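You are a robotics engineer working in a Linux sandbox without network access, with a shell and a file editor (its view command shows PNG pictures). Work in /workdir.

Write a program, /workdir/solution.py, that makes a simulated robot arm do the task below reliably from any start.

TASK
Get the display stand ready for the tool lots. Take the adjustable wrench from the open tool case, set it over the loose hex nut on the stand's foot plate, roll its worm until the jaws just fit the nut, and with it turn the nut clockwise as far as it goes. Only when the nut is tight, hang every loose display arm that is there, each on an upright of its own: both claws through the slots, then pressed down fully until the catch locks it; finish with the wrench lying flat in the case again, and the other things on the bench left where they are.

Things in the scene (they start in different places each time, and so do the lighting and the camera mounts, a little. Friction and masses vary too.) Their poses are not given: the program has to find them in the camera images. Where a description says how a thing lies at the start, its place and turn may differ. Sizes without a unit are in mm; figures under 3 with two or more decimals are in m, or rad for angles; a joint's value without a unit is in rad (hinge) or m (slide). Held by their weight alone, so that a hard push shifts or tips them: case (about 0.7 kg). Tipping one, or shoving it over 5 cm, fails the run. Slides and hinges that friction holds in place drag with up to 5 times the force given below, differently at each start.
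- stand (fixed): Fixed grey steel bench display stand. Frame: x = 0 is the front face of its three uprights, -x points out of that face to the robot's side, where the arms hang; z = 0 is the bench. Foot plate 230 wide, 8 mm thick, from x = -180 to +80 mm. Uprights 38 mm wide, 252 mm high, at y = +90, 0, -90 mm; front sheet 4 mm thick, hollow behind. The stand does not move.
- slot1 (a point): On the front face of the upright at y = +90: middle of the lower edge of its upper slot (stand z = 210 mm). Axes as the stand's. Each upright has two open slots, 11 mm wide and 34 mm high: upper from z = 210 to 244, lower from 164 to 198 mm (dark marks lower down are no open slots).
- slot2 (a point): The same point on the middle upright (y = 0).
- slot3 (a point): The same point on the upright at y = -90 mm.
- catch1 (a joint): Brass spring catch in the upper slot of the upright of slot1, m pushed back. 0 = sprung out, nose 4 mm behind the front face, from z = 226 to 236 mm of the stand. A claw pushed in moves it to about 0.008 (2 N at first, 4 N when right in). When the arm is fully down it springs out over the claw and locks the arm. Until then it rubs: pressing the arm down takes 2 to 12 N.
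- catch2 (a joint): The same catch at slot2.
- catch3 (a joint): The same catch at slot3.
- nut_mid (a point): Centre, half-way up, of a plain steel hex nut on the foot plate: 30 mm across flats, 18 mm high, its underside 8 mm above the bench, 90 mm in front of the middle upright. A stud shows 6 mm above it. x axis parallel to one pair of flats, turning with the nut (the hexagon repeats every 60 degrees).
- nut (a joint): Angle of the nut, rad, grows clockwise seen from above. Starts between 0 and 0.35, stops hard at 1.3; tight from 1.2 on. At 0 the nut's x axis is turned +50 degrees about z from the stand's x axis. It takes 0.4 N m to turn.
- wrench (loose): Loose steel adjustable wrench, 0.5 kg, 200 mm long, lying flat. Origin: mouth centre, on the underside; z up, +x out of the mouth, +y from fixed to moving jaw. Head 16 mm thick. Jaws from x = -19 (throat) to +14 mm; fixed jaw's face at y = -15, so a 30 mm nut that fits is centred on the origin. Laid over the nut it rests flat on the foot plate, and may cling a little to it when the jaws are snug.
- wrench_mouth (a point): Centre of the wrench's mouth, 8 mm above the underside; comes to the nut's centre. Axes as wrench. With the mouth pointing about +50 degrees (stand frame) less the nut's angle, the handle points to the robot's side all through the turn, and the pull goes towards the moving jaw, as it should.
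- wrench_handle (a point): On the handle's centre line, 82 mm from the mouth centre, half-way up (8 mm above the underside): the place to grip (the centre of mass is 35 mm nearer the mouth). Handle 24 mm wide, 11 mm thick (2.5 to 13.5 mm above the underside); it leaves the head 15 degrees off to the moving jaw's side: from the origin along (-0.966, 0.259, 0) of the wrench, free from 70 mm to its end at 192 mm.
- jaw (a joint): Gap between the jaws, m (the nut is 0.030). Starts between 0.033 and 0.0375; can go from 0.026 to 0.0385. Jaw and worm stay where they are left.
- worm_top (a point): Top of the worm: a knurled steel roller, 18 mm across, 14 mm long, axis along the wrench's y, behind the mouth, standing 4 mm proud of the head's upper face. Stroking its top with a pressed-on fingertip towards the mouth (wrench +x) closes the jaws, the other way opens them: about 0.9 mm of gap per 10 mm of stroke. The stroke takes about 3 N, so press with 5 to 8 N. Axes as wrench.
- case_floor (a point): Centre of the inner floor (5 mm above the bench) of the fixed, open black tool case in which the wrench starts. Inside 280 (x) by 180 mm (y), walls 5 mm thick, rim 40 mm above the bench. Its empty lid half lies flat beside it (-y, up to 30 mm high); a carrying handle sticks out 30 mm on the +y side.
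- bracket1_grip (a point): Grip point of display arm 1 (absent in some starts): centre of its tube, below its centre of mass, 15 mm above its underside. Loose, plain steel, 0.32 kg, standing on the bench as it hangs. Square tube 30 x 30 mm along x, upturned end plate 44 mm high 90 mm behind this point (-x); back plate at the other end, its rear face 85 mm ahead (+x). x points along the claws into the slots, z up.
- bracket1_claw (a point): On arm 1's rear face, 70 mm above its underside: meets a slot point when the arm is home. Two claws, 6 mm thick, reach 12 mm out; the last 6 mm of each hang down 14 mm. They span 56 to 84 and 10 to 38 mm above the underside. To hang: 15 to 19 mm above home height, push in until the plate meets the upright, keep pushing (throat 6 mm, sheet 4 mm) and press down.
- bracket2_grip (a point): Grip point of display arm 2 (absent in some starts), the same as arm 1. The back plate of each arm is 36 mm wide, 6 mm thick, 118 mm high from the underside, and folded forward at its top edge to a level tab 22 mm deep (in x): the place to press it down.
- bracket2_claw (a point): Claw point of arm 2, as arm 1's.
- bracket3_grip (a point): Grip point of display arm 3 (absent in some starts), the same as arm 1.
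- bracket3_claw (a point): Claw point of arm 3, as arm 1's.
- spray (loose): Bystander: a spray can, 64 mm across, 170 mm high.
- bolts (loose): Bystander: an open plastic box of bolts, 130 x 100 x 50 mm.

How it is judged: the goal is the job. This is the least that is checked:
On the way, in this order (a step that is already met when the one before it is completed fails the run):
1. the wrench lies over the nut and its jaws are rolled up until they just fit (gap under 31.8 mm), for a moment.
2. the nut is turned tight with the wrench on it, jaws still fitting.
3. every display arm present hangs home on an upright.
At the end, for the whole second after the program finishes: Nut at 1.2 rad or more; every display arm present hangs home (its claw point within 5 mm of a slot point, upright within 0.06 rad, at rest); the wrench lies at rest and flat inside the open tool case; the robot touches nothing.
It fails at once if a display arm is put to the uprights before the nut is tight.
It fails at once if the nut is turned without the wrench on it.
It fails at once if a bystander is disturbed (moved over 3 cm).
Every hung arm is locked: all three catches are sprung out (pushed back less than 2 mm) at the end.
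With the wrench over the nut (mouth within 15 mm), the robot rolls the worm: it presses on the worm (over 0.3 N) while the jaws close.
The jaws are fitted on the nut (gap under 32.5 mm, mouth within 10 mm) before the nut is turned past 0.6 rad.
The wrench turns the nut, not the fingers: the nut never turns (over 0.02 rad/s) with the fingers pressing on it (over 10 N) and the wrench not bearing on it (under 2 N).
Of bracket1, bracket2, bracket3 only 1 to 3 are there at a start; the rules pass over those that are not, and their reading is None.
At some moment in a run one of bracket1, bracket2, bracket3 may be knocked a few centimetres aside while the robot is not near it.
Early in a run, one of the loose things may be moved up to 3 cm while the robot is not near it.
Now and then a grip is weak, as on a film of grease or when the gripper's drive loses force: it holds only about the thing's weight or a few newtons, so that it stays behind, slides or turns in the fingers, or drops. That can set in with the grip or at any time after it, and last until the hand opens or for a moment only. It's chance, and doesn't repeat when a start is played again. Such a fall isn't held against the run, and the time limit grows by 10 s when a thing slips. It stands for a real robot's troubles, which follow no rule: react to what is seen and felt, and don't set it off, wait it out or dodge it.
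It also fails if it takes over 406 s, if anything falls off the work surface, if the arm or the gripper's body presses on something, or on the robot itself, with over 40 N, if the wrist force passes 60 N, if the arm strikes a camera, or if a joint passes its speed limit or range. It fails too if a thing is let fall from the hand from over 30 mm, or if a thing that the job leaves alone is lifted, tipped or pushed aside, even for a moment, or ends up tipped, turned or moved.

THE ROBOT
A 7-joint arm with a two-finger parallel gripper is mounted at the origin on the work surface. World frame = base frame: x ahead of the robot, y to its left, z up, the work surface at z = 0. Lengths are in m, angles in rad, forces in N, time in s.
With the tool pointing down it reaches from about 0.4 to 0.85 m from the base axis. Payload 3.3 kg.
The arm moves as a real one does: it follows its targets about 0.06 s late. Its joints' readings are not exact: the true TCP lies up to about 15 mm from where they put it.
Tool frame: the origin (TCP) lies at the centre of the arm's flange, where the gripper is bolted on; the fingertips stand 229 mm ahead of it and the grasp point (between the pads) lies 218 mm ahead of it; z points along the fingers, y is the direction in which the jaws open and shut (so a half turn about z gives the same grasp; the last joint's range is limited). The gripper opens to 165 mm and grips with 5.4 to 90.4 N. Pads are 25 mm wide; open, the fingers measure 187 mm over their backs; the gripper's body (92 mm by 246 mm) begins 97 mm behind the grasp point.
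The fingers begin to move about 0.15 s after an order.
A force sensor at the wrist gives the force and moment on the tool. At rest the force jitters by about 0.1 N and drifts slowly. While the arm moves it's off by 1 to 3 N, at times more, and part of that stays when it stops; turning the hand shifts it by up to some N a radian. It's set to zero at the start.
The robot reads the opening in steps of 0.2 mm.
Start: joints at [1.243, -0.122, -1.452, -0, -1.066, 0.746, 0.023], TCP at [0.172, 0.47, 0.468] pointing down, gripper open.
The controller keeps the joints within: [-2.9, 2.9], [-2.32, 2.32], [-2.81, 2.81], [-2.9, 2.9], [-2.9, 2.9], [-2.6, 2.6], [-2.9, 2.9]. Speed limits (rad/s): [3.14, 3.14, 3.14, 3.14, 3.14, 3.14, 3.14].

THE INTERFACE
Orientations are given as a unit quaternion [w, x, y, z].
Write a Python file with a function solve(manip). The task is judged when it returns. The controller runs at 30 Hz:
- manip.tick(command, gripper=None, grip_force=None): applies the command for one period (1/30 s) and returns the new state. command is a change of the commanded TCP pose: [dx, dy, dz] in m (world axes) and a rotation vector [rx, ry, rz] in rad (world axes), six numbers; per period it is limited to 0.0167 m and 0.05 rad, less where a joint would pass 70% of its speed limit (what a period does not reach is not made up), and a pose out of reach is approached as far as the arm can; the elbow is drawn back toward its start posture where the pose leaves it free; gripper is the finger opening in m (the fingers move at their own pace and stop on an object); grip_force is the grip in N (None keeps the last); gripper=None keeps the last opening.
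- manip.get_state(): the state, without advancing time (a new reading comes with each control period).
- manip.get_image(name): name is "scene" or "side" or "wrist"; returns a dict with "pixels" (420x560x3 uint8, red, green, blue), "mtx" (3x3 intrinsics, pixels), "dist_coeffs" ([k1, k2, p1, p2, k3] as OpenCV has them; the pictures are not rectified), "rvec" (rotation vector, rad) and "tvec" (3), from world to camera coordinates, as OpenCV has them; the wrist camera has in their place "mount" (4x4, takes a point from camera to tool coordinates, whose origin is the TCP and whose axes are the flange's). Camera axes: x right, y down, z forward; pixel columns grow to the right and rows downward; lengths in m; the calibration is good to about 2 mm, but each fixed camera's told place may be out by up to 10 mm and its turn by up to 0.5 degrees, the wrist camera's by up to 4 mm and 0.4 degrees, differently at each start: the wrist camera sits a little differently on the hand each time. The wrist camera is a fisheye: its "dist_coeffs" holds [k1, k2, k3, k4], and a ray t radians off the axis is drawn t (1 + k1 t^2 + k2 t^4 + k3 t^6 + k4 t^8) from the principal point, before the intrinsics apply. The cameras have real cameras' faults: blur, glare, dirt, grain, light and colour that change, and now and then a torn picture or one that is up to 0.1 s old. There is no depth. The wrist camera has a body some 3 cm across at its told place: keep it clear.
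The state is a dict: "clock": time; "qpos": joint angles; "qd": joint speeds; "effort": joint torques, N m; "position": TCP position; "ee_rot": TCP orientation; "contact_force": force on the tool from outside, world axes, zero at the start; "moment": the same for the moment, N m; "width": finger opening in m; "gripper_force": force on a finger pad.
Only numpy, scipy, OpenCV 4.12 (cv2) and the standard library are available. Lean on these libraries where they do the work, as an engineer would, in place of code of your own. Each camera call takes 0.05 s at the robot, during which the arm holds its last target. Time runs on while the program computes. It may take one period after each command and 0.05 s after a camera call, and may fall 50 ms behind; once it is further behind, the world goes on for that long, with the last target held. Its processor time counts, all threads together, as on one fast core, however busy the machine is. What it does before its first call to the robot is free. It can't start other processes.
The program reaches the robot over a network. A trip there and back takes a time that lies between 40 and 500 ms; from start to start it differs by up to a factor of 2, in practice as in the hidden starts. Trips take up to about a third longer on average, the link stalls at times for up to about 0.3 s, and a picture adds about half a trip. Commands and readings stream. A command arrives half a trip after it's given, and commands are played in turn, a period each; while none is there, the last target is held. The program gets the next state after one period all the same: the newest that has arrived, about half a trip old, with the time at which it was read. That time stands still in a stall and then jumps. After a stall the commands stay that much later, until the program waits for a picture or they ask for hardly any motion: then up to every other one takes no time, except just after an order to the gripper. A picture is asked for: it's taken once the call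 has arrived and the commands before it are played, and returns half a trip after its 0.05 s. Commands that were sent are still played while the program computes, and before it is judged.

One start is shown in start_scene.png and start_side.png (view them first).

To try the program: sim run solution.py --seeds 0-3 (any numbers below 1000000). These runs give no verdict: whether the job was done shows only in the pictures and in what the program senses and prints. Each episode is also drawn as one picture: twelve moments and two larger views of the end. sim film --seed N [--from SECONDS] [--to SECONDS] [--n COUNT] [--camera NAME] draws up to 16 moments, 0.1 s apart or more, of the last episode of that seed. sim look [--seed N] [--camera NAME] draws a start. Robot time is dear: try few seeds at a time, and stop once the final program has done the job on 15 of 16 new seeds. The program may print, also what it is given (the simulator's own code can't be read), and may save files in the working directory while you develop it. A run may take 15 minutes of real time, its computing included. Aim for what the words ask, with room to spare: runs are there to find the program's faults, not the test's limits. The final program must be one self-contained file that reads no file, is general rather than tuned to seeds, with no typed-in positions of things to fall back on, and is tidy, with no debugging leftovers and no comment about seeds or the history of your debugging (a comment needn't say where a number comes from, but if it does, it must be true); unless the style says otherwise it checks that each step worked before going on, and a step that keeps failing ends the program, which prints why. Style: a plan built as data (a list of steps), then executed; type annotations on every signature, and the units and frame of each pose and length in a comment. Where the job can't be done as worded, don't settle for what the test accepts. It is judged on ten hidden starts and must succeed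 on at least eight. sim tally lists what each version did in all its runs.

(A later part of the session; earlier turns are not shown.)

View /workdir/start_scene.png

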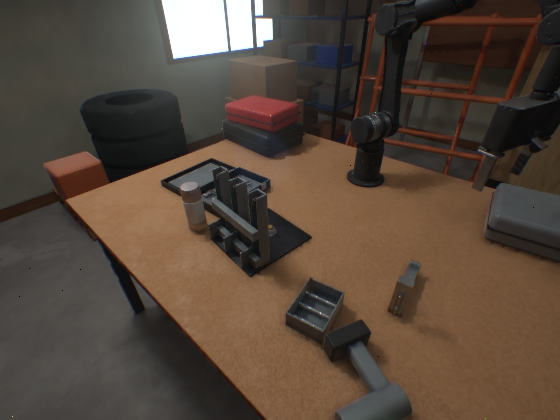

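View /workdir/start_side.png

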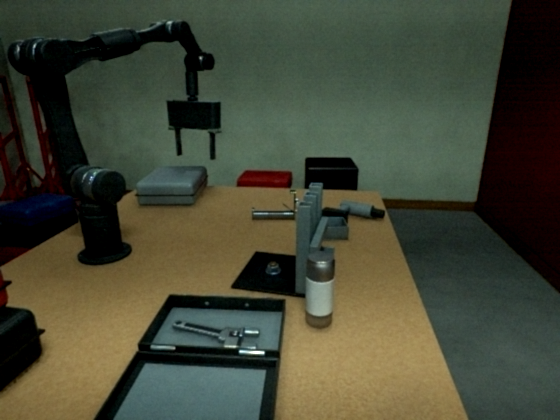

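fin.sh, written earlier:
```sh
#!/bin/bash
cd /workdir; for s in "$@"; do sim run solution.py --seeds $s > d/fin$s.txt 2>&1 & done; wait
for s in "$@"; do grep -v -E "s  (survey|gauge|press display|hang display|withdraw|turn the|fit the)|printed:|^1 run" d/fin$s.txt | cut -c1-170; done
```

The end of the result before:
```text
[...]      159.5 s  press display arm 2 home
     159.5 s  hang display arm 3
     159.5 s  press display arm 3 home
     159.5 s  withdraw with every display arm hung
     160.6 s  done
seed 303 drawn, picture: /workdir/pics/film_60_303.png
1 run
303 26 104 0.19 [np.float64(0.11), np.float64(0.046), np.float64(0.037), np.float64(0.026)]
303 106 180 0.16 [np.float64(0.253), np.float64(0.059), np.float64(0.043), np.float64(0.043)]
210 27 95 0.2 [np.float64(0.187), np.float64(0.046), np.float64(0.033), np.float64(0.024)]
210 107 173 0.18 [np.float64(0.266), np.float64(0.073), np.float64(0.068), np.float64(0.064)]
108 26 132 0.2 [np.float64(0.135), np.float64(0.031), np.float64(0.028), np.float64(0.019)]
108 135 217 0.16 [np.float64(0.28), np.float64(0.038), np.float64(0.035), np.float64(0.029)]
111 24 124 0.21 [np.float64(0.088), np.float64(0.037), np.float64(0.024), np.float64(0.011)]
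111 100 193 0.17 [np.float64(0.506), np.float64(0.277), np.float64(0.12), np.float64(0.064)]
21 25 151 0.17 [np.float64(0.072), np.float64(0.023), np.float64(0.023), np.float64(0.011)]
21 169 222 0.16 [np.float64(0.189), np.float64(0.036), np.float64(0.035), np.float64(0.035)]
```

```bash
cd /workdir && cat src/[a-z]_*.py | diff - solution.py && echo same; wc solution.py; cat fin.sh; cat ends.py; md5sum solution.py
```

```bash
cd /workdir && cat solution.py | head -c 29000
```

```text
same
 1319  9284 69406 solution.py
#!/bin/bash
cd /workdir; for s in "$@"; do sim run solution.py --seeds $s > d/fin$s.txt 2>&1 & done; wait
for s in "$@"; do grep -v -E "s  (survey|gauge|press display|hang display|withdraw|turn the|fit the)|printed:|^1 run" d/fin$s.txt | cut -c1-170; done
import sys,re
from u import *
o=[]
for s in sys.argv[1:]:
    p=re.search(r'picture: (\S+)',open(f'd/fin{s}.txt').read())[1];o.append(lab(cv2.imread(p)[825:1125,720:1120].copy(),s))
cv2.imwrite('m.png',tile(o,5))
c8d38e1e827a8b6e4b5c71b7bed747da  solution.py
```

```text
"""Tighten the nut of a display stand with an adjustable wrench, then hang the loose display arms.

The plan is a list of steps (`make_plan`) that `execute` runs. Each step checks its own result; after a failure
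whatever is held is set down and the step is tried again, and a step that keeps failing ends the program.
Things are found by matching outline models to the wrist camera's pictures; heights, the jaws' fit and the
nut's stop are felt with the wrist's force sensor.

Units: m, rad, N and s, unless a comment says otherwise. A pose is a 4x4 matrix. Frames:
  world   the robot's base, as its joint readings have it; z up
  tool    the flange; z along the fingers
  hand    between the fingertips; z up the fingers, x to the camera's side, y along the jaws' travel
  stand   on the bench below the middle upright's front face; x into that face, z up
  case    on the bench below the middle of its floor; x along it, y from the lid to the carrying handle
  wrench  mouth centre, on the underside; x out of the mouth, y from the fixed to the moving jaw
  arm     a display arm's underside, below its grip point; x along the claws, z up
"""
from __future__ import annotations

from collections import Counter, deque
from dataclasses import dataclass, replace
from functools import cached_property, partial
from typing import Any, Callable, Sequence

import cv2
import numpy as np
from scipy import fft, ndimage
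from scipy.spatial.transform import Rotation

Array = np.ndarray
MM = 1e-3  # m
DEG = np.pi / 180  # rad


class StepFailed(Exception):
    """A step's check did not pass; the message says why."""


# ---------------------------------------------------------------- poses

def pose(xyz: Sequence[float] = (0, 0, 0), yaw: float = 0.0) -> Array:
    """4x4 pose at xyz (m), turned by yaw (rad) about z, both in the parent frame."""
    out = np.eye(4)
    out[:2, :2] = [[np.cos(yaw), -np.sin(yaw)], [np.sin(yaw), np.cos(yaw)]]
    out[:3, 3] = xyz
    return out


def twist(step: Array) -> Array:
    """4x4 pose from a shift (m) and a rotation vector (rad), six numbers."""
    out = pose(step[:3])
    out[:3, :3] = cv2.Rodrigues(np.asarray(step[3:], float))[0]
    return out


def inverse(frame: Array) -> Array:
    """The parent's pose (m) in `frame`."""
    return np.linalg.inv(frame)


def apply(frame: Array, points: Array | Sequence[float]) -> Array:
    """Points (m) given in `frame`, expressed in its parent frame."""
    return np.asarray(points) @ frame[:3, :3].T + frame[:3, 3]


def yaw_of(frame: Array) -> float:
    """Direction (rad) of the frame's x axis about the parent's z axis."""
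    return float(np.arctan2(frame[1, 0], frame[0, 0]))


def wrap(angle: float) -> float:
    """The angle (rad) brought into -pi..pi."""
    return float((angle + np.pi) % (2 * np.pi) - np.pi)


def level(frame: Array) -> Array:
    """The same pose with its tilt removed."""
    return pose(frame[:3, 3], yaw_of(frame))


def apart(a: Array, b: Array) -> float:
    """Horizontal distance (m) between two poses."""
    return float(np.linalg.norm(a[:2, 3] - b[:2, 3]))


# ---------------------------------------------------------------- outline models

Line = Sequence[Sequence[float]]  # corners of a polyline, mm
Cue = tuple[float, float, float]  # weights of log red, green, blue that rise from the surroundings into a thing
BRIGHT: Cue = (0.0, 0.4, 0.6)
STEEL: Cue = (-0.75, 0.0, 1.0)  # greyer than the bench, brighter than the foot plate
BRASS: Cue = (0.7, 0.3, -1.0)
DULL: Cue = (-1.0, 0.0, 0.7)  # greyer and darker than the bench


@dataclass(frozen=True)
class Model:
    """Edges of a thing, sampled, in its own frame."""
    points: Array  # (n, 3) m
    tangents: Array  # (n, 3) unit vectors
    edge: Array  # (n,) which edge each sample is on
    signed: Array  # (n,) True on level edges where, seen from above, the cue rises to the left
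    cue: Cue
    solids: Array  # (k, 2, 3) m, low and high corners of the boxes that hide edges


def outline(signed: Sequence[Line], plain: Sequence[Line], step: float, cue: Cue = BRIGHT,
            solids: Sequence[Line] = ()) -> Model:
    """Model from polylines and boxes, sampled every `step`; all in mm in the thing's frame."""
    points, tangents, edge, sign = [], [], [], []
    for k, line in enumerate([*signed, *plain]):
        corners = np.array(line, float)
        for a, b in zip(corners, corners[1:]):
            length = np.linalg.norm(b - a)
            count = max(2, round(length / step))
            points.append(a + np.outer((np.arange(count) + 0.5) / count, b - a))
            tangents.append(np.tile((b - a) / length, (count, 1)))
            edge.append(np.full(count, len(edge)))
            sign.append(np.full(count, k < len(signed)))
    return Model(np.vstack(points) * MM, np.vstack(tangents), np.concatenate(edge), np.concatenate(sign), cue,
                 np.array(solids, float).reshape(-1, 2, 3) * MM)


def flat(corners: Line, z: float) -> Line:
    """Polyline through the (x, y) corners at height z (mm)."""
    return [(x, y, z) for x, y in corners]


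def rectangle(x0: float, x1: float, y0: float, y1: float, z: float) -> Line:
    """Closed level rectangle (mm), anticlockwise."""
    return flat([(x0, y0), (x1, y0), (x1, y1), (x0, y1), (x0, y0)], z)


PLATE_RIM = flat([(0, 115), (-180, 115), (-180, -115), (0, -115)], 8)  # mm, stand frame


def stand_model() -> Model:
    """Foot plate, uprights and slots; mm, stand frame."""
    lines, solids = [PLATE_RIM], []
    for y in (90, 0, -90):
        lines.append([(0, y - 19, 40), (0, y - 19, 252), (0, y + 19, 252), (0, y + 19, 40)])
        lines += [[(0, y + side, 252), (40, y + side, 252)] for side in (-17.5, 17.5)]
        lines += [[(0, y + side, z), (0, y + side, z + 34)] for side in (-5.5, 5.5) for z in (164, 210)]
        solids.append([(0, y - 19, 8), (40, y + 19, 252)])
    return outline([], lines, 5, DULL, solids)


def stud_model() -> Model:
    """Top of the brass stud; mm, origin on the bench below it, axes as the stand's."""
    turn = np.linspace(0, 2 * np.pi, 13)
    return outline([flat(9 * np.c_[np.cos(turn), np.sin(turn)], 31)], [], 2, BRASS)


CASE_WALLS = [[(-147, -97, 5), (-138, 97, 40)], [(138, -97, 5), (147, 97, 40)],
              [(-147, 88, 5), (147, 97, 40)], [(-147, -110, 5), (147, -88, 40)]]  # mm, case frame


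def case_model() -> Model:
    """Outer rims of the case and its lid; mm, case frame."""
    return outline([flat([(145, -95), (145, 95), (-145, 95), (-145, -95)], 40),
                    flat([(-145, -100), (-145, -294), (145, -294), (145, -100)], 30)], [], 8, DULL)


HANDLE_TURN = -15 * DEG  # rad, wrench frame: direction from the handle's end to the mouth


def wrench_model() -> Model:
    """Upper face of the wrench, with the dark groove in its handle and the worm's window; mm, wrench frame."""
    handle = apply(pose(yaw=HANDLE_TURN), flat([(-76, 12), (-192, 12), (-192, -12), (-76, -12)], 13.5))
    groove = apply(pose(yaw=HANDLE_TURN), rectangle(-157, -76, -6, 6, 13.5)[::-1])
    head = [[(-19, -34), (14, -31), (14, -15), (-19, -15)],  # fixed jaw
            [(-19, 20), (14, 20), (14, 36), (-19, 39)],  # moving jaw, in the middle of its starting range
            [(-22, 36), (-64, 38), (-74, 0), (-55, -3), (-55, -28), (-29, -28), (-29, 0)],
            [(-20, 3), (-20, 15)]]
    window = rectangle(-50, -30, 2, 19.5, 16)[::-1]
    return outline([handle, groove, window] + [flat(line, 16) for line in head], [], 3.5, BRIGHT)


def arm_model() -> Model:
    """Tube, end plate and tab of a display arm; mm, arm frame."""
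    tube = [[(-88, -15, 30), (70, -15, 30)], [(70, 15, 30), (-88, 15, 30)]]
    ends = [[(-94, 15, 44), (-94, -15, 44)], rectangle(63, 85, -18, 18, 118)]
    return outline(tube + 2 * ends, [], 3.5, STEEL, [[(63, -18, 114), (85, 18, 118)]])  # the ends count double


def hand_model() -> Model:
    """The open gripper as the wrist camera sees it; mm, tool frame."""
    lines = [[(-63.1, -11, 99.6), (-63.1, 11, 99.6)]]
    for s in (1, -1):
        lines += [[(-22.5, s * 25, 109.2), (-22.5, s * 42, 109.2)],  # body
                  [(-22.5, s * 120.3, 101.2), (-21.9, s * 130.4, 0.4)],
                  [(-21.9, s * 110.3, -4.6), (-21.9, s * 60, -4.6)],
                  [(-12.1, s * 90.2, 222), (-12.1, s * 96, 145)],  # finger
                  [(-8, s * 85.4, 229), (6, s * 85.4, 229)],
                  [(11.6, s * 85.4, 222), (11.6, s * 85.4, 192)]]
    return outline([], lines, 4)


TAB = outline([], [flat([(63, -18), (85, -18), (85, 18), (63, 18)], 118)], 1.5)  # mm, arm frame: shows when held
FOOT_PLATE = outline([PLATE_RIM], [], 5, DULL)
STAND, STUD, CASE = stand_model(), stud_model(), case_model()
WRENCH, ARM, HAND = wrench_model(), arm_model(), hand_model()


# ---------------------------------------------------------------- vision

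@dataclass(frozen=True)
class View:
    """One picture of the fisheye wrist camera and where it was taken from."""
    pixels: Array  # (rows, columns, 3) float, 0..1
    matrix: Array  # intrinsics, pixels
    distortion: Array
    camera: Array  # pose of the camera, m, world frame
    clear: Array  # (rows, columns) 1 where the hand does not hide the scene

    @cached_property
    def light(self) -> Array:
        """The picture smoothed and nearer to linear light, so that a blurred edge is steepest at its place."""
        return cv2.GaussianBlur(self.pixels ** 1.5, (0, 0), 1.1)

    @cached_property
    def logs(self) -> Array:
        """Smoothed logarithm of each colour, whose differences do not depend on the exposure."""
        return np.log(cv2.GaussianBlur(self.pixels, (0, 0), 0.9) + 0.04)

    def project(self, points: Array) -> Array:
        """Pixels (column, row) of points (m, world frame)."""
        local = (points - self.camera[:3, 3]) @ self.camera[:3, :3]
        radius = np.hypot(local[..., 0], local[..., 1]) + 1e-9
        r = np.arctan2(radius, local[..., 2])
        scale = r * (1 + r * r * (self.distortion[0] + r * r * self.distortion[1])) / radius
        return local[..., :2] * scale[..., None] * np.diag(self.matrix)[:2] + self.matrix[:2, 2]


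def sample(image: Array, where: Array) -> Array:
    """Values of an image at an (n, m, 2) array of pixel places; zero outside."""
    return cv2.remap(image, where.astype(np.float32), None, cv2.INTER_LINEAR)


def unhidden(model: Model, eye: Array, solids: Array) -> Array:
    """Which samples no box hides from the eye (m, model frame)."""
    ray = (eye - model.points)[:, None] + 1e-12
    low = (solids[:, 0] + 0.4 * MM - model.points[:, None]) / ray
    high = (solids[:, 1] - 0.4 * MM - model.points[:, None]) / ray
    enter, leave = np.minimum(low, high).max(2), np.maximum(low, high).min(2)
    return ~((enter < leave) & (leave > 0)).any(1)


@dataclass(frozen=True)
class EdgeMatch:
    """Picture edges found across a model's samples."""
    points: Array  # (n, 3) m, model frame
    found: Array  # (n, 2) pixels
    normals: Array  # (n, 2) unit vectors in the picture
    weight: Array  # (n,) 0..1, by contrast
    edge: Array


def match_edges(view: View, model: Model, frame: Array, reach: float) -> EdgeMatch:
    """Search `reach` pixels either side of each visible sample of the model at `frame` (world)."""
    at = view.project(apply(frame, model.points))
    along = view.project(apply(frame, model.points + MM * model.tangents)) - at
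    size = np.linalg.norm(along, axis=1) + 1e-9
    normals = along[:, ::-1] * (1, -1) / size[:, None]
    offsets = np.arange(-reach - 1, reach + 1.1, 0.5)
    lines = at[:, None] + offsets[:, None] * normals[:, None]
    seen = unhidden(model, apply(inverse(frame), view.camera[:3, 3]), model.solids)
    seen &= (sample(view.clear, lines).min(1) > 0.5) & (size > 0.05)
    edge = model.edge[seen]
    index = np.arange(len(edge))
    pool = (np.abs(index[:, None] - index) <= 2) & (edge[:, None] == edge)
    pool = pool / np.maximum(pool.sum(1, keepdims=True), 1)
    colours = np.tensordot(pool, sample(view.light, lines)[seen], 1)
    cues = pool @ (sample(view.logs, lines)[seen] @ model.cue)
    signed = model.signed[seen, None]
    slope = np.where(signed, np.maximum(cues[:, 2:] - cues[:, :-2], 0),
                     np.linalg.norm(colours[:, 2:] - colours[:, :-2], axis=2))
    contrast = (slope / np.where(signed, 0.7, np.linalg.norm(colours[:, 1:-1], axis=2) + 0.03))[:, 1:-1]
    left, mid, right = slope[:, :-2], slope[:, 1:-1], slope[:, 2:]
    merit = np.sqrt(contrast) * ((mid >= left) & (mid > right)) * np.exp(-(offsets[2:-2] / reach) ** 2)
    best = index, merit.argmax(1)
    shift = 0.25 * (left - right)[best] / np.minimum((left - 2 * mid + right)[best], -1e-9)
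    weight = (merit[best] > 0) * contrast[best] ** 2 / (contrast[best] ** 2 + 0.025 ** 2)
    distance = offsets[2:-2][best[1]] + np.clip(shift, -0.5, 0.5)
    return EdgeMatch(model.points[seen], at[seen] + distance[:, None] * normals[seen], normals[seen], weight, edge)


def misfit(view: View, match: EdgeMatch, frame: Array) -> Array:
    """Distances (pixels) from the model's samples at `frame` to the edges found for them."""
    return ((view.project(apply(frame, match.points)) - match.found) * match.normals).sum(1)


@dataclass(frozen=True)
class Sighting:
    frame: Array  # pose of the thing, m, world frame
    support: float  # from `fit`, the share of its outline on picture edges; from `search`, the correlation


def fit(views: Sequence[View], model: Model, start: Array, spread: Sequence[float],
        reaches: Sequence[float] = (5, 4, 3, 2.5, 2.5)) -> Sighting:
    """Pull a model onto the picture edges.

    `start` is the guessed pose (world); `spread` says how far off it may be along and about its own
    axes (3 x m, 3 x rad). `reaches` (pixels) is the search distance of each round.
    """
    scale = np.array(spread, float)
    x = np.zeros(6)
    for reach in reaches:
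        matches = [match_edges(view, model, start @ twist(x * scale), reach) for view in views]
        weight = np.concatenate([m.weight for m in matches])

        def errors(y: Array) -> Array:
            return np.concatenate([misfit(v, m, start @ twist(y * scale)) for v, m in zip(views, matches)])

        error = errors(x)
        jacobian = np.stack([(errors(x + 0.01 * unit) - error) / 0.01 for unit in np.eye(6)], 1)
        step = np.zeros(6)
        for _ in range(5):
            robust = weight / (1 + ((error + jacobian @ step) / (0.3 * reach)) ** 2)
            weighted = jacobian.T * robust * 0.3  # neighbouring samples are not independent
            step = -np.linalg.solve(weighted @ jacobian + np.eye(6), weighted @ error + x)
        x += step
    support = (weight * np.exp(-(errors(x) / 1.3) ** 2)).sum() / max(len(weight), 0.3 * len(views) * len(model.edge))
    return Sighting(start @ twist(x * scale), float(support))


def grid_points(low: Array, shape: tuple[int, int], cell: float, z: float) -> Array:
    """Level grid of points (m, world frame) from the corner `low`, indexed [x, y]."""
    cells = np.indices(shape).transpose(1, 2, 0) * cell + low
    return np.dstack([cells, np.full(shape, z)])


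def cue_gradient(view: View, cue: Cue, grid: Array) -> Array:
    """Gradient of the cue over a level grid, as x + iy, with its strength evened out."""
    where = view.project(grid)
    valid = cv2.erode((sample(view.clear, where) > 0.5).astype(np.float32), np.ones((5, 5)))
    image = cv2.GaussianBlur(sample(view.logs, where) @ np.float32(cue), (0, 0), 0.7)
    gradient = valid * (cv2.Sobel(image, -1, 0, 1) + 1j * cv2.Sobel(image, -1, 1, 0))
    strength = np.abs(gradient)
    floor = 0.02 + (1.5 * np.median(strength[valid > 0]) if valid.any() else 0)
    return gradient / (0.5 * strength + 0.5 * cv2.GaussianBlur(strength, (0, 0), 3) + floor)


def search(views: Sequence[View], model: Model, centre: Array, half: Sequence[float], yaws: Array,
           cell: float, count: int) -> list[Sighting]:
    """The `count` level poses at which the model's signed edges correlate best with the pictures.

    The origin is tried within `half` (m, world x and y) of `centre` (m, world; its z is kept), at each
    of `yaws` (rad), on a grid of `cell` (m).
    """
    points, tangents = model.points[model.signed], model.tangents[model.signed]
    margin = int(np.linalg.norm(points[:, :2], axis=1).max() / cell) + 2
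    inner = (2 * np.array(half) / cell).astype(int) + 1
    shape = tuple(fft.next_fast_len(int(n) + 2 * margin) for n in inner)
    low = centre[:2] - half - margin * cell
    heights = np.round(points[:, 2] / (4 * MM)) * 4 * MM
    grids = {z: grid_points(low, shape, cell, centre[2] + z) for z in np.unique(heights)}
    layers = {z: fft.fft2(sum(cue_gradient(v, model.cue, grid) for v in views)) for z, grid in grids.items()}
    scores = np.empty((len(yaws), *inner), np.float32)
    for k, yaw in enumerate(yaws):
        cells = np.round(apply(pose(yaw=yaw), points)[:, :2] / cell).astype(int)
        direction = 1j * (tangents[:, 0] + 1j * tangents[:, 1]) * np.exp(1j * yaw)
        total = np.zeros(shape, np.complex64)
        for z, layer in layers.items():
            template = np.zeros(shape, np.complex64)
            np.add.at(template, tuple(cells[heights == z].T), direction[heights == z])
            total += layer * fft.fft2(template).conj()
        scores[k] = fft.ifft2(total).real[margin:margin + inner[0], margin:margin + inner[1]]
    best, turn = scores.max(0) / (len(points) * len(views)), scores.argmax(0)
    peaks = np.argwhere(best == ndimage.maximum_filter(best, 5))
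    peaks = peaks[np.argsort(-best[tuple(peaks.T)])[:count]]
    return [Sighting(pose((*(low + (p + margin) * cell), centre[2]), yaws[turn[tuple(p)]]), float(best[tuple(p)]))
            for p in peaks]


def hand_mask(view: View, opening: float) -> Array:
    """1 where the gripper leaves the picture clear; `view.camera` in the tool frame, `opening` in m."""
    half = opening / MM / 2
    faces = [[(-24, -122, 113), (-24, 122, 113), (-24, 133, -6), (-24, -133, -6)],
             [(-65, -15, 100), (-65, 15, 100), (-22, 17, 92), (-22, -17, 92)]]
    for s in (1, -1):
        faces += [[(-14, s * (half + 13), 231), (-14, s * half, 231), (14, s * half, 231),
                   (14, s * half, 120), (-14, s * (half + 16), 110)],
                  [(-24, s * (half - 20), 119), (-24, s * (half + 45), 119),
                   (-24, s * (half + 45), 100), (-24, s * (half - 20), 100)]]
    clear = np.ones(view.pixels.shape[:2], np.float32)
    for face in faces:
        cv2.fillPoly(clear, [view.project(outline([], [face + face[:1]], 3).points).round().astype(np.int32)], 0)
    return cv2.erode(clear, np.ones((3, 3)))


def calibrate_mount(views: Sequence[View]) -> Array:
    """The wrist camera's true pose (m, tool frame), from pictures of the open gripper.

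    Each view's `camera` is the told mount.
    """
    still = replace(views[0], pixels=np.median([v.pixels for v in views], axis=0),
                    clear=np.ones_like(views[0].clear))
    spread = (3 * MM,) * 3 + (0.25 * DEG,) * 3
    fits = [fit([still], HAND, pose((dx, 0, 0)), spread, (10, 8, 6, 4, 3, 2.5)) for dx in (-3 * MM, 0, 3 * MM)]
    return inverse(max(fits, key=lambda f: f.support).frame) @ still.camera


def without(view: View, frame: Array, boxes: Sequence[Line]) -> View:
    """The view with known boxes (low and high corner, mm, in `frame`) masked out, so that they do not distract."""
    clear = view.clear.copy()
    for (x0, y0, z0), (x1, y1, z1) in boxes:
        rims = outline([], [rectangle(x0, x1, y0, y1, z) for z in (z0, z1)], 10)
        for piece in np.array_split(np.argsort(rims.points[:, int(y1 - y0 > x1 - x0)]), 5):
            hull = cv2.convexHull(view.project(apply(frame, rims.points[piece])).round().astype(np.int32))
            cv2.fillConvexPoly(clear, hull, 0)
    return replace(view, clear=cv2.erode(clear, np.ones((3, 3))))


# ---------------------------------------------------------------- robot

PERIOD = 1 / 30  # s
STIFFNESS = 6 / MM  # N/m, of the arm when it presses straight down
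ACCELERATION = 1.2  # m/s^2, peak
UP = np.array([0.0, 0.0, 1.0])
TOOL_IN_HAND = np.array([[-1, 0, 0, 0], [0, 1, 0, 0], [0, 0, -1, 229 * MM], [0, 0, 0, 1.0]])  # m, hand frame


def shifted(frame: Array, shift: Array | Sequence[float]) -> Array:
    """The pose moved by `shift` (m, parent axes)."""
    return pose(shift) @ frame


def at_height(frame: Array, z: float) -> Array:
    """The pose moved up or down to the height z (m, parent frame)."""
    return shifted(frame, UP * (z - frame[2, 3]))


class Robot:
    """Moves, feels and looks. All poses are of the hand frame, in m, in the world frame of the joint readings."""

    def __init__(self, manip: Any) -> None:
        self.manip = manip
        self.state = manip.get_state()
        self.goal = self.hand  # the commanded pose
        self.lag = 0.45  # s from a command to the reading that shows it
        self.mount: Array | None = None  # calibrated camera pose, m, tool frame
        self.watch: Callable[[], None] | None = None  # called on every reading; may raise StepFailed
        self.order: dict[str, float] = {}
        self.trail: list[tuple[float, float]] = []  # of the last `feel`: way gone (m) and level force against it (N)

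    @property
    def hand(self) -> Array:
        """The measured pose."""
        tool = pose(self.state["position"])
        tool[:3, :3] = Rotation.from_quat(self.state["ee_rot"], scalar_first=True).as_matrix()
        return tool @ inverse(TOOL_IN_HAND)

    @property
    def force(self) -> Array:
        """Force on the hand (N, world axes)."""
        return np.array(self.state["contact_force"])

    @property
    def moment(self) -> Array:
        """Moment on the hand about the flange (N m, world axes)."""
        return np.array(self.state["moment"])

    @property
    def side_force(self) -> Array:
        """Level force at the fingertips (N, world axes), from the moment, which is less noisy than the force."""
        return np.cross(UP, self.moment) / TOOL_IN_HAND[2, 3]

    @property
    def nose_down(self) -> float:
        """Moment about the hand's y axis (N m): a load ahead of the fingers raises it."""
        return float(self.moment @ self.hand[:3, 1])

    def tick(self, goal: Array) -> None:
        """Command the pose `goal` for one period."""
        old, new = self.goal @ TOOL_IN_HAND, goal @ TOOL_IN_HAND
        turn = cv2.Rodrigues(new[:3, :3] @ old[:3, :3].T)[0].ravel()
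        self.state = self.manip.tick(np.r_[new[:3, 3] - old[:3, 3], turn], **self.order)
        self.goal, self.order = goal, {}
        if self.watch:
            self.watch()

    def hold(self, seconds: float) -> Array:
        """Stay put; returns the mean force (N, world axes)."""
        forces = []
        for _ in range(max(1, round(seconds / PERIOD))):
            self.tick(self.goal)
            forces.append(self.force)
        return np.mean(forces, axis=0)

    def settle(self) -> Array:
        """Wait until the readings show the end of the last motion; returns the force then (N, world axes)."""
        done = self.state["clock"] + self.lag
        while self.state["clock"] < done + (0.6 if np.abs(self.state["qd"]).max() > 0.01 else 0):
            self.tick(self.goal)
        return self.hold(0.1)

    def steady_nose_down(self) -> float:
        """`nose_down` (N m) once the last motion has ended, over several readings."""
        self.settle()
        moments = []
        for _ in range(7):
            self.tick(self.goal)
            moments.append(self.nose_down)
        return float(np.median(moments))

    def path(self, target: Array, speed: float, least: float = 0.35) -> list[Array]:
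        """Poses, one per period, from the goal to `target` at a peak `speed` (m/s), taking `least` s or more."""
        start = self.goal
        shift = target[:3, 3] - start[:3, 3]
        turn = cv2.Rodrigues(target[:3, :3] @ start[:3, :3].T)[0].ravel()
        length, angle = np.linalg.norm(shift), np.linalg.norm(turn)
        seconds = max(least, 1.5 * length / speed, 1.5 * angle / (3 * speed + 0.15), np.sqrt(6 * length / ACCELERATION))
        count = int(np.ceil(seconds / PERIOD))
        poses = []
        for k in np.arange(1, count + 1) / count:
            share = k * k * (3 - 2 * k)
            between = pose(start[:3, 3] + share * shift)
            between[:3, :3] = cv2.Rodrigues(share * turn)[0] @ start[:3, :3]
            poses.append(between)
        return poses

    def move(self, target: Array, speed: float = 0.35) -> None:
        """Go straight to `target` at a peak `speed` (m/s)."""
        for between in self.path(target, speed):
            self.tick(between)

    def travel(self, target: Array, height: float, speed: float = 0.35) -> None:
        """Go to `target`, crossing the bench with the fingertips at `height` (m) or above."""
        if self.goal[2, 3] < height - 5 * MM:
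            self.move(at_height(self.goal, height), speed)
        if target[2, 3] < height - 5 * MM:
            self.move(at_height(target, height), speed)
        self.move(target, speed)

    def feel(self, direction: Array, distance: float, limit: float, speed: float, lead: float,
             zero: Array | None = None, linger: bool = True) -> Array | None:
        """Creep along `direction` (unit vector, world) for up to `distance` (m), until `limit` (N) pushes back.

        Returns the measured pose at that moment, or None if nothing was met. `speed` (m/s) drops to a fifth once
        the command is `lead` (m) ahead of the readings, which bounds the force whatever the link's delay. `zero` is
        the force reading (N) without contact. With `linger` it waits for the readings of the last stretch.
        """
        zero = self.settle() if zero is None else zero
        start, origin, side_zero = self.goal, self.hand[:3, 3], self.side_force
        gone, done, self.trail = 0.0, np.inf, []
        while self.state["clock"] < done:
            reached = (self.hand[:3, 3] - origin) @ direction
            self.trail.append((reached, (side_zero - self.side_force) @ direction))
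            if (zero - self.force) @ direction > limit:
                return self.hand
            gone = min(distance, gone + speed * PERIOD * (1 if gone - reached < lead else 0.2))
            if gone == distance:
                done = min(done, self.state["clock"] + linger * (self.lag + 0.15))
            self.tick(shifted(start, gone * direction))
        return None

    def resistance(self, before: Array) -> float:
        """Mean level force (N) that opposed the last `feel` at these distances (m) before its end."""
        way, force = np.array(self.trail).T
        return float(np.interp(way[-1] - before, np.maximum.accumulate(way), force).mean())

    def touch_down(self, expected: float, doubt: float, what: str, limit: float = 3.0) -> float:
        """Lower the hand until it feels `what` with `limit` (N); returns the fingertips' height there (m).

        That height is `expected` (m) give or take `doubt` (m); the way down to there is taken faster.
        """
        zero = self.settle()
        self.goal = self.hand
        contact, approach = None, self.goal[2, 3] - expected - doubt
        if approach > 3 * MM:
            contact = self.feel(-UP, approach, limit + 2, 22 * MM, 7 * MM, zero, linger=False)
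        if contact is None:
            give = 3.5 * MM + 1.3 * limit / STIFFNESS
            contact = self.feel(-UP, self.goal[2, 3] - expected + doubt + give, limit, 8 * MM, give, zero)
        if contact is None:
            raise StepFailed(f"did not feel {what}")
        self.move(at_height(self.goal, contact[2, 3]))
        return float(contact[2, 3])

    def fingers(self, opening: float, force: float = 40.0) -> None:
        """Order an opening (m) and a grip force (N) with the next command."""
        self.order = {"gripper": opening, "grip_force": force}

    def await_fingers(self) -> float:
        """Wait until the fingers stand still; returns their opening (m)."""
        self.hold(self.lag + 0.2)
        for _ in range(20):
            before, clock = self.state["width"], self.state["clock"]
            self.hold(0.13)
            if abs(self.state["width"] - before) < 0.3 * MM and self.state["clock"] > clock + 0.06:
                break
        return float(self.state["width"])

    def snap(self) -> View:
        """A wrist picture from standstill, with its camera pose in the tool frame."""
        self.hold(0.25)
        clock = self.state["clock"]
        image = self.manip.get_image("wrist")
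        self.hold(PERIOD)
        self.lag += 0.3 * (np.clip(self.state["clock"] - clock - 0.05, 0.15, 0.9) - self.lag)
        pixels = image["pixels"].astype(np.float32) / 255
        return View(pixels, np.array(image["mtx"]), np.array(image["dist_coeffs"]),
                    np.array(image["mount"]), np.ones(pixels.shape[:2], np.float32))

    def place(self, vi
```

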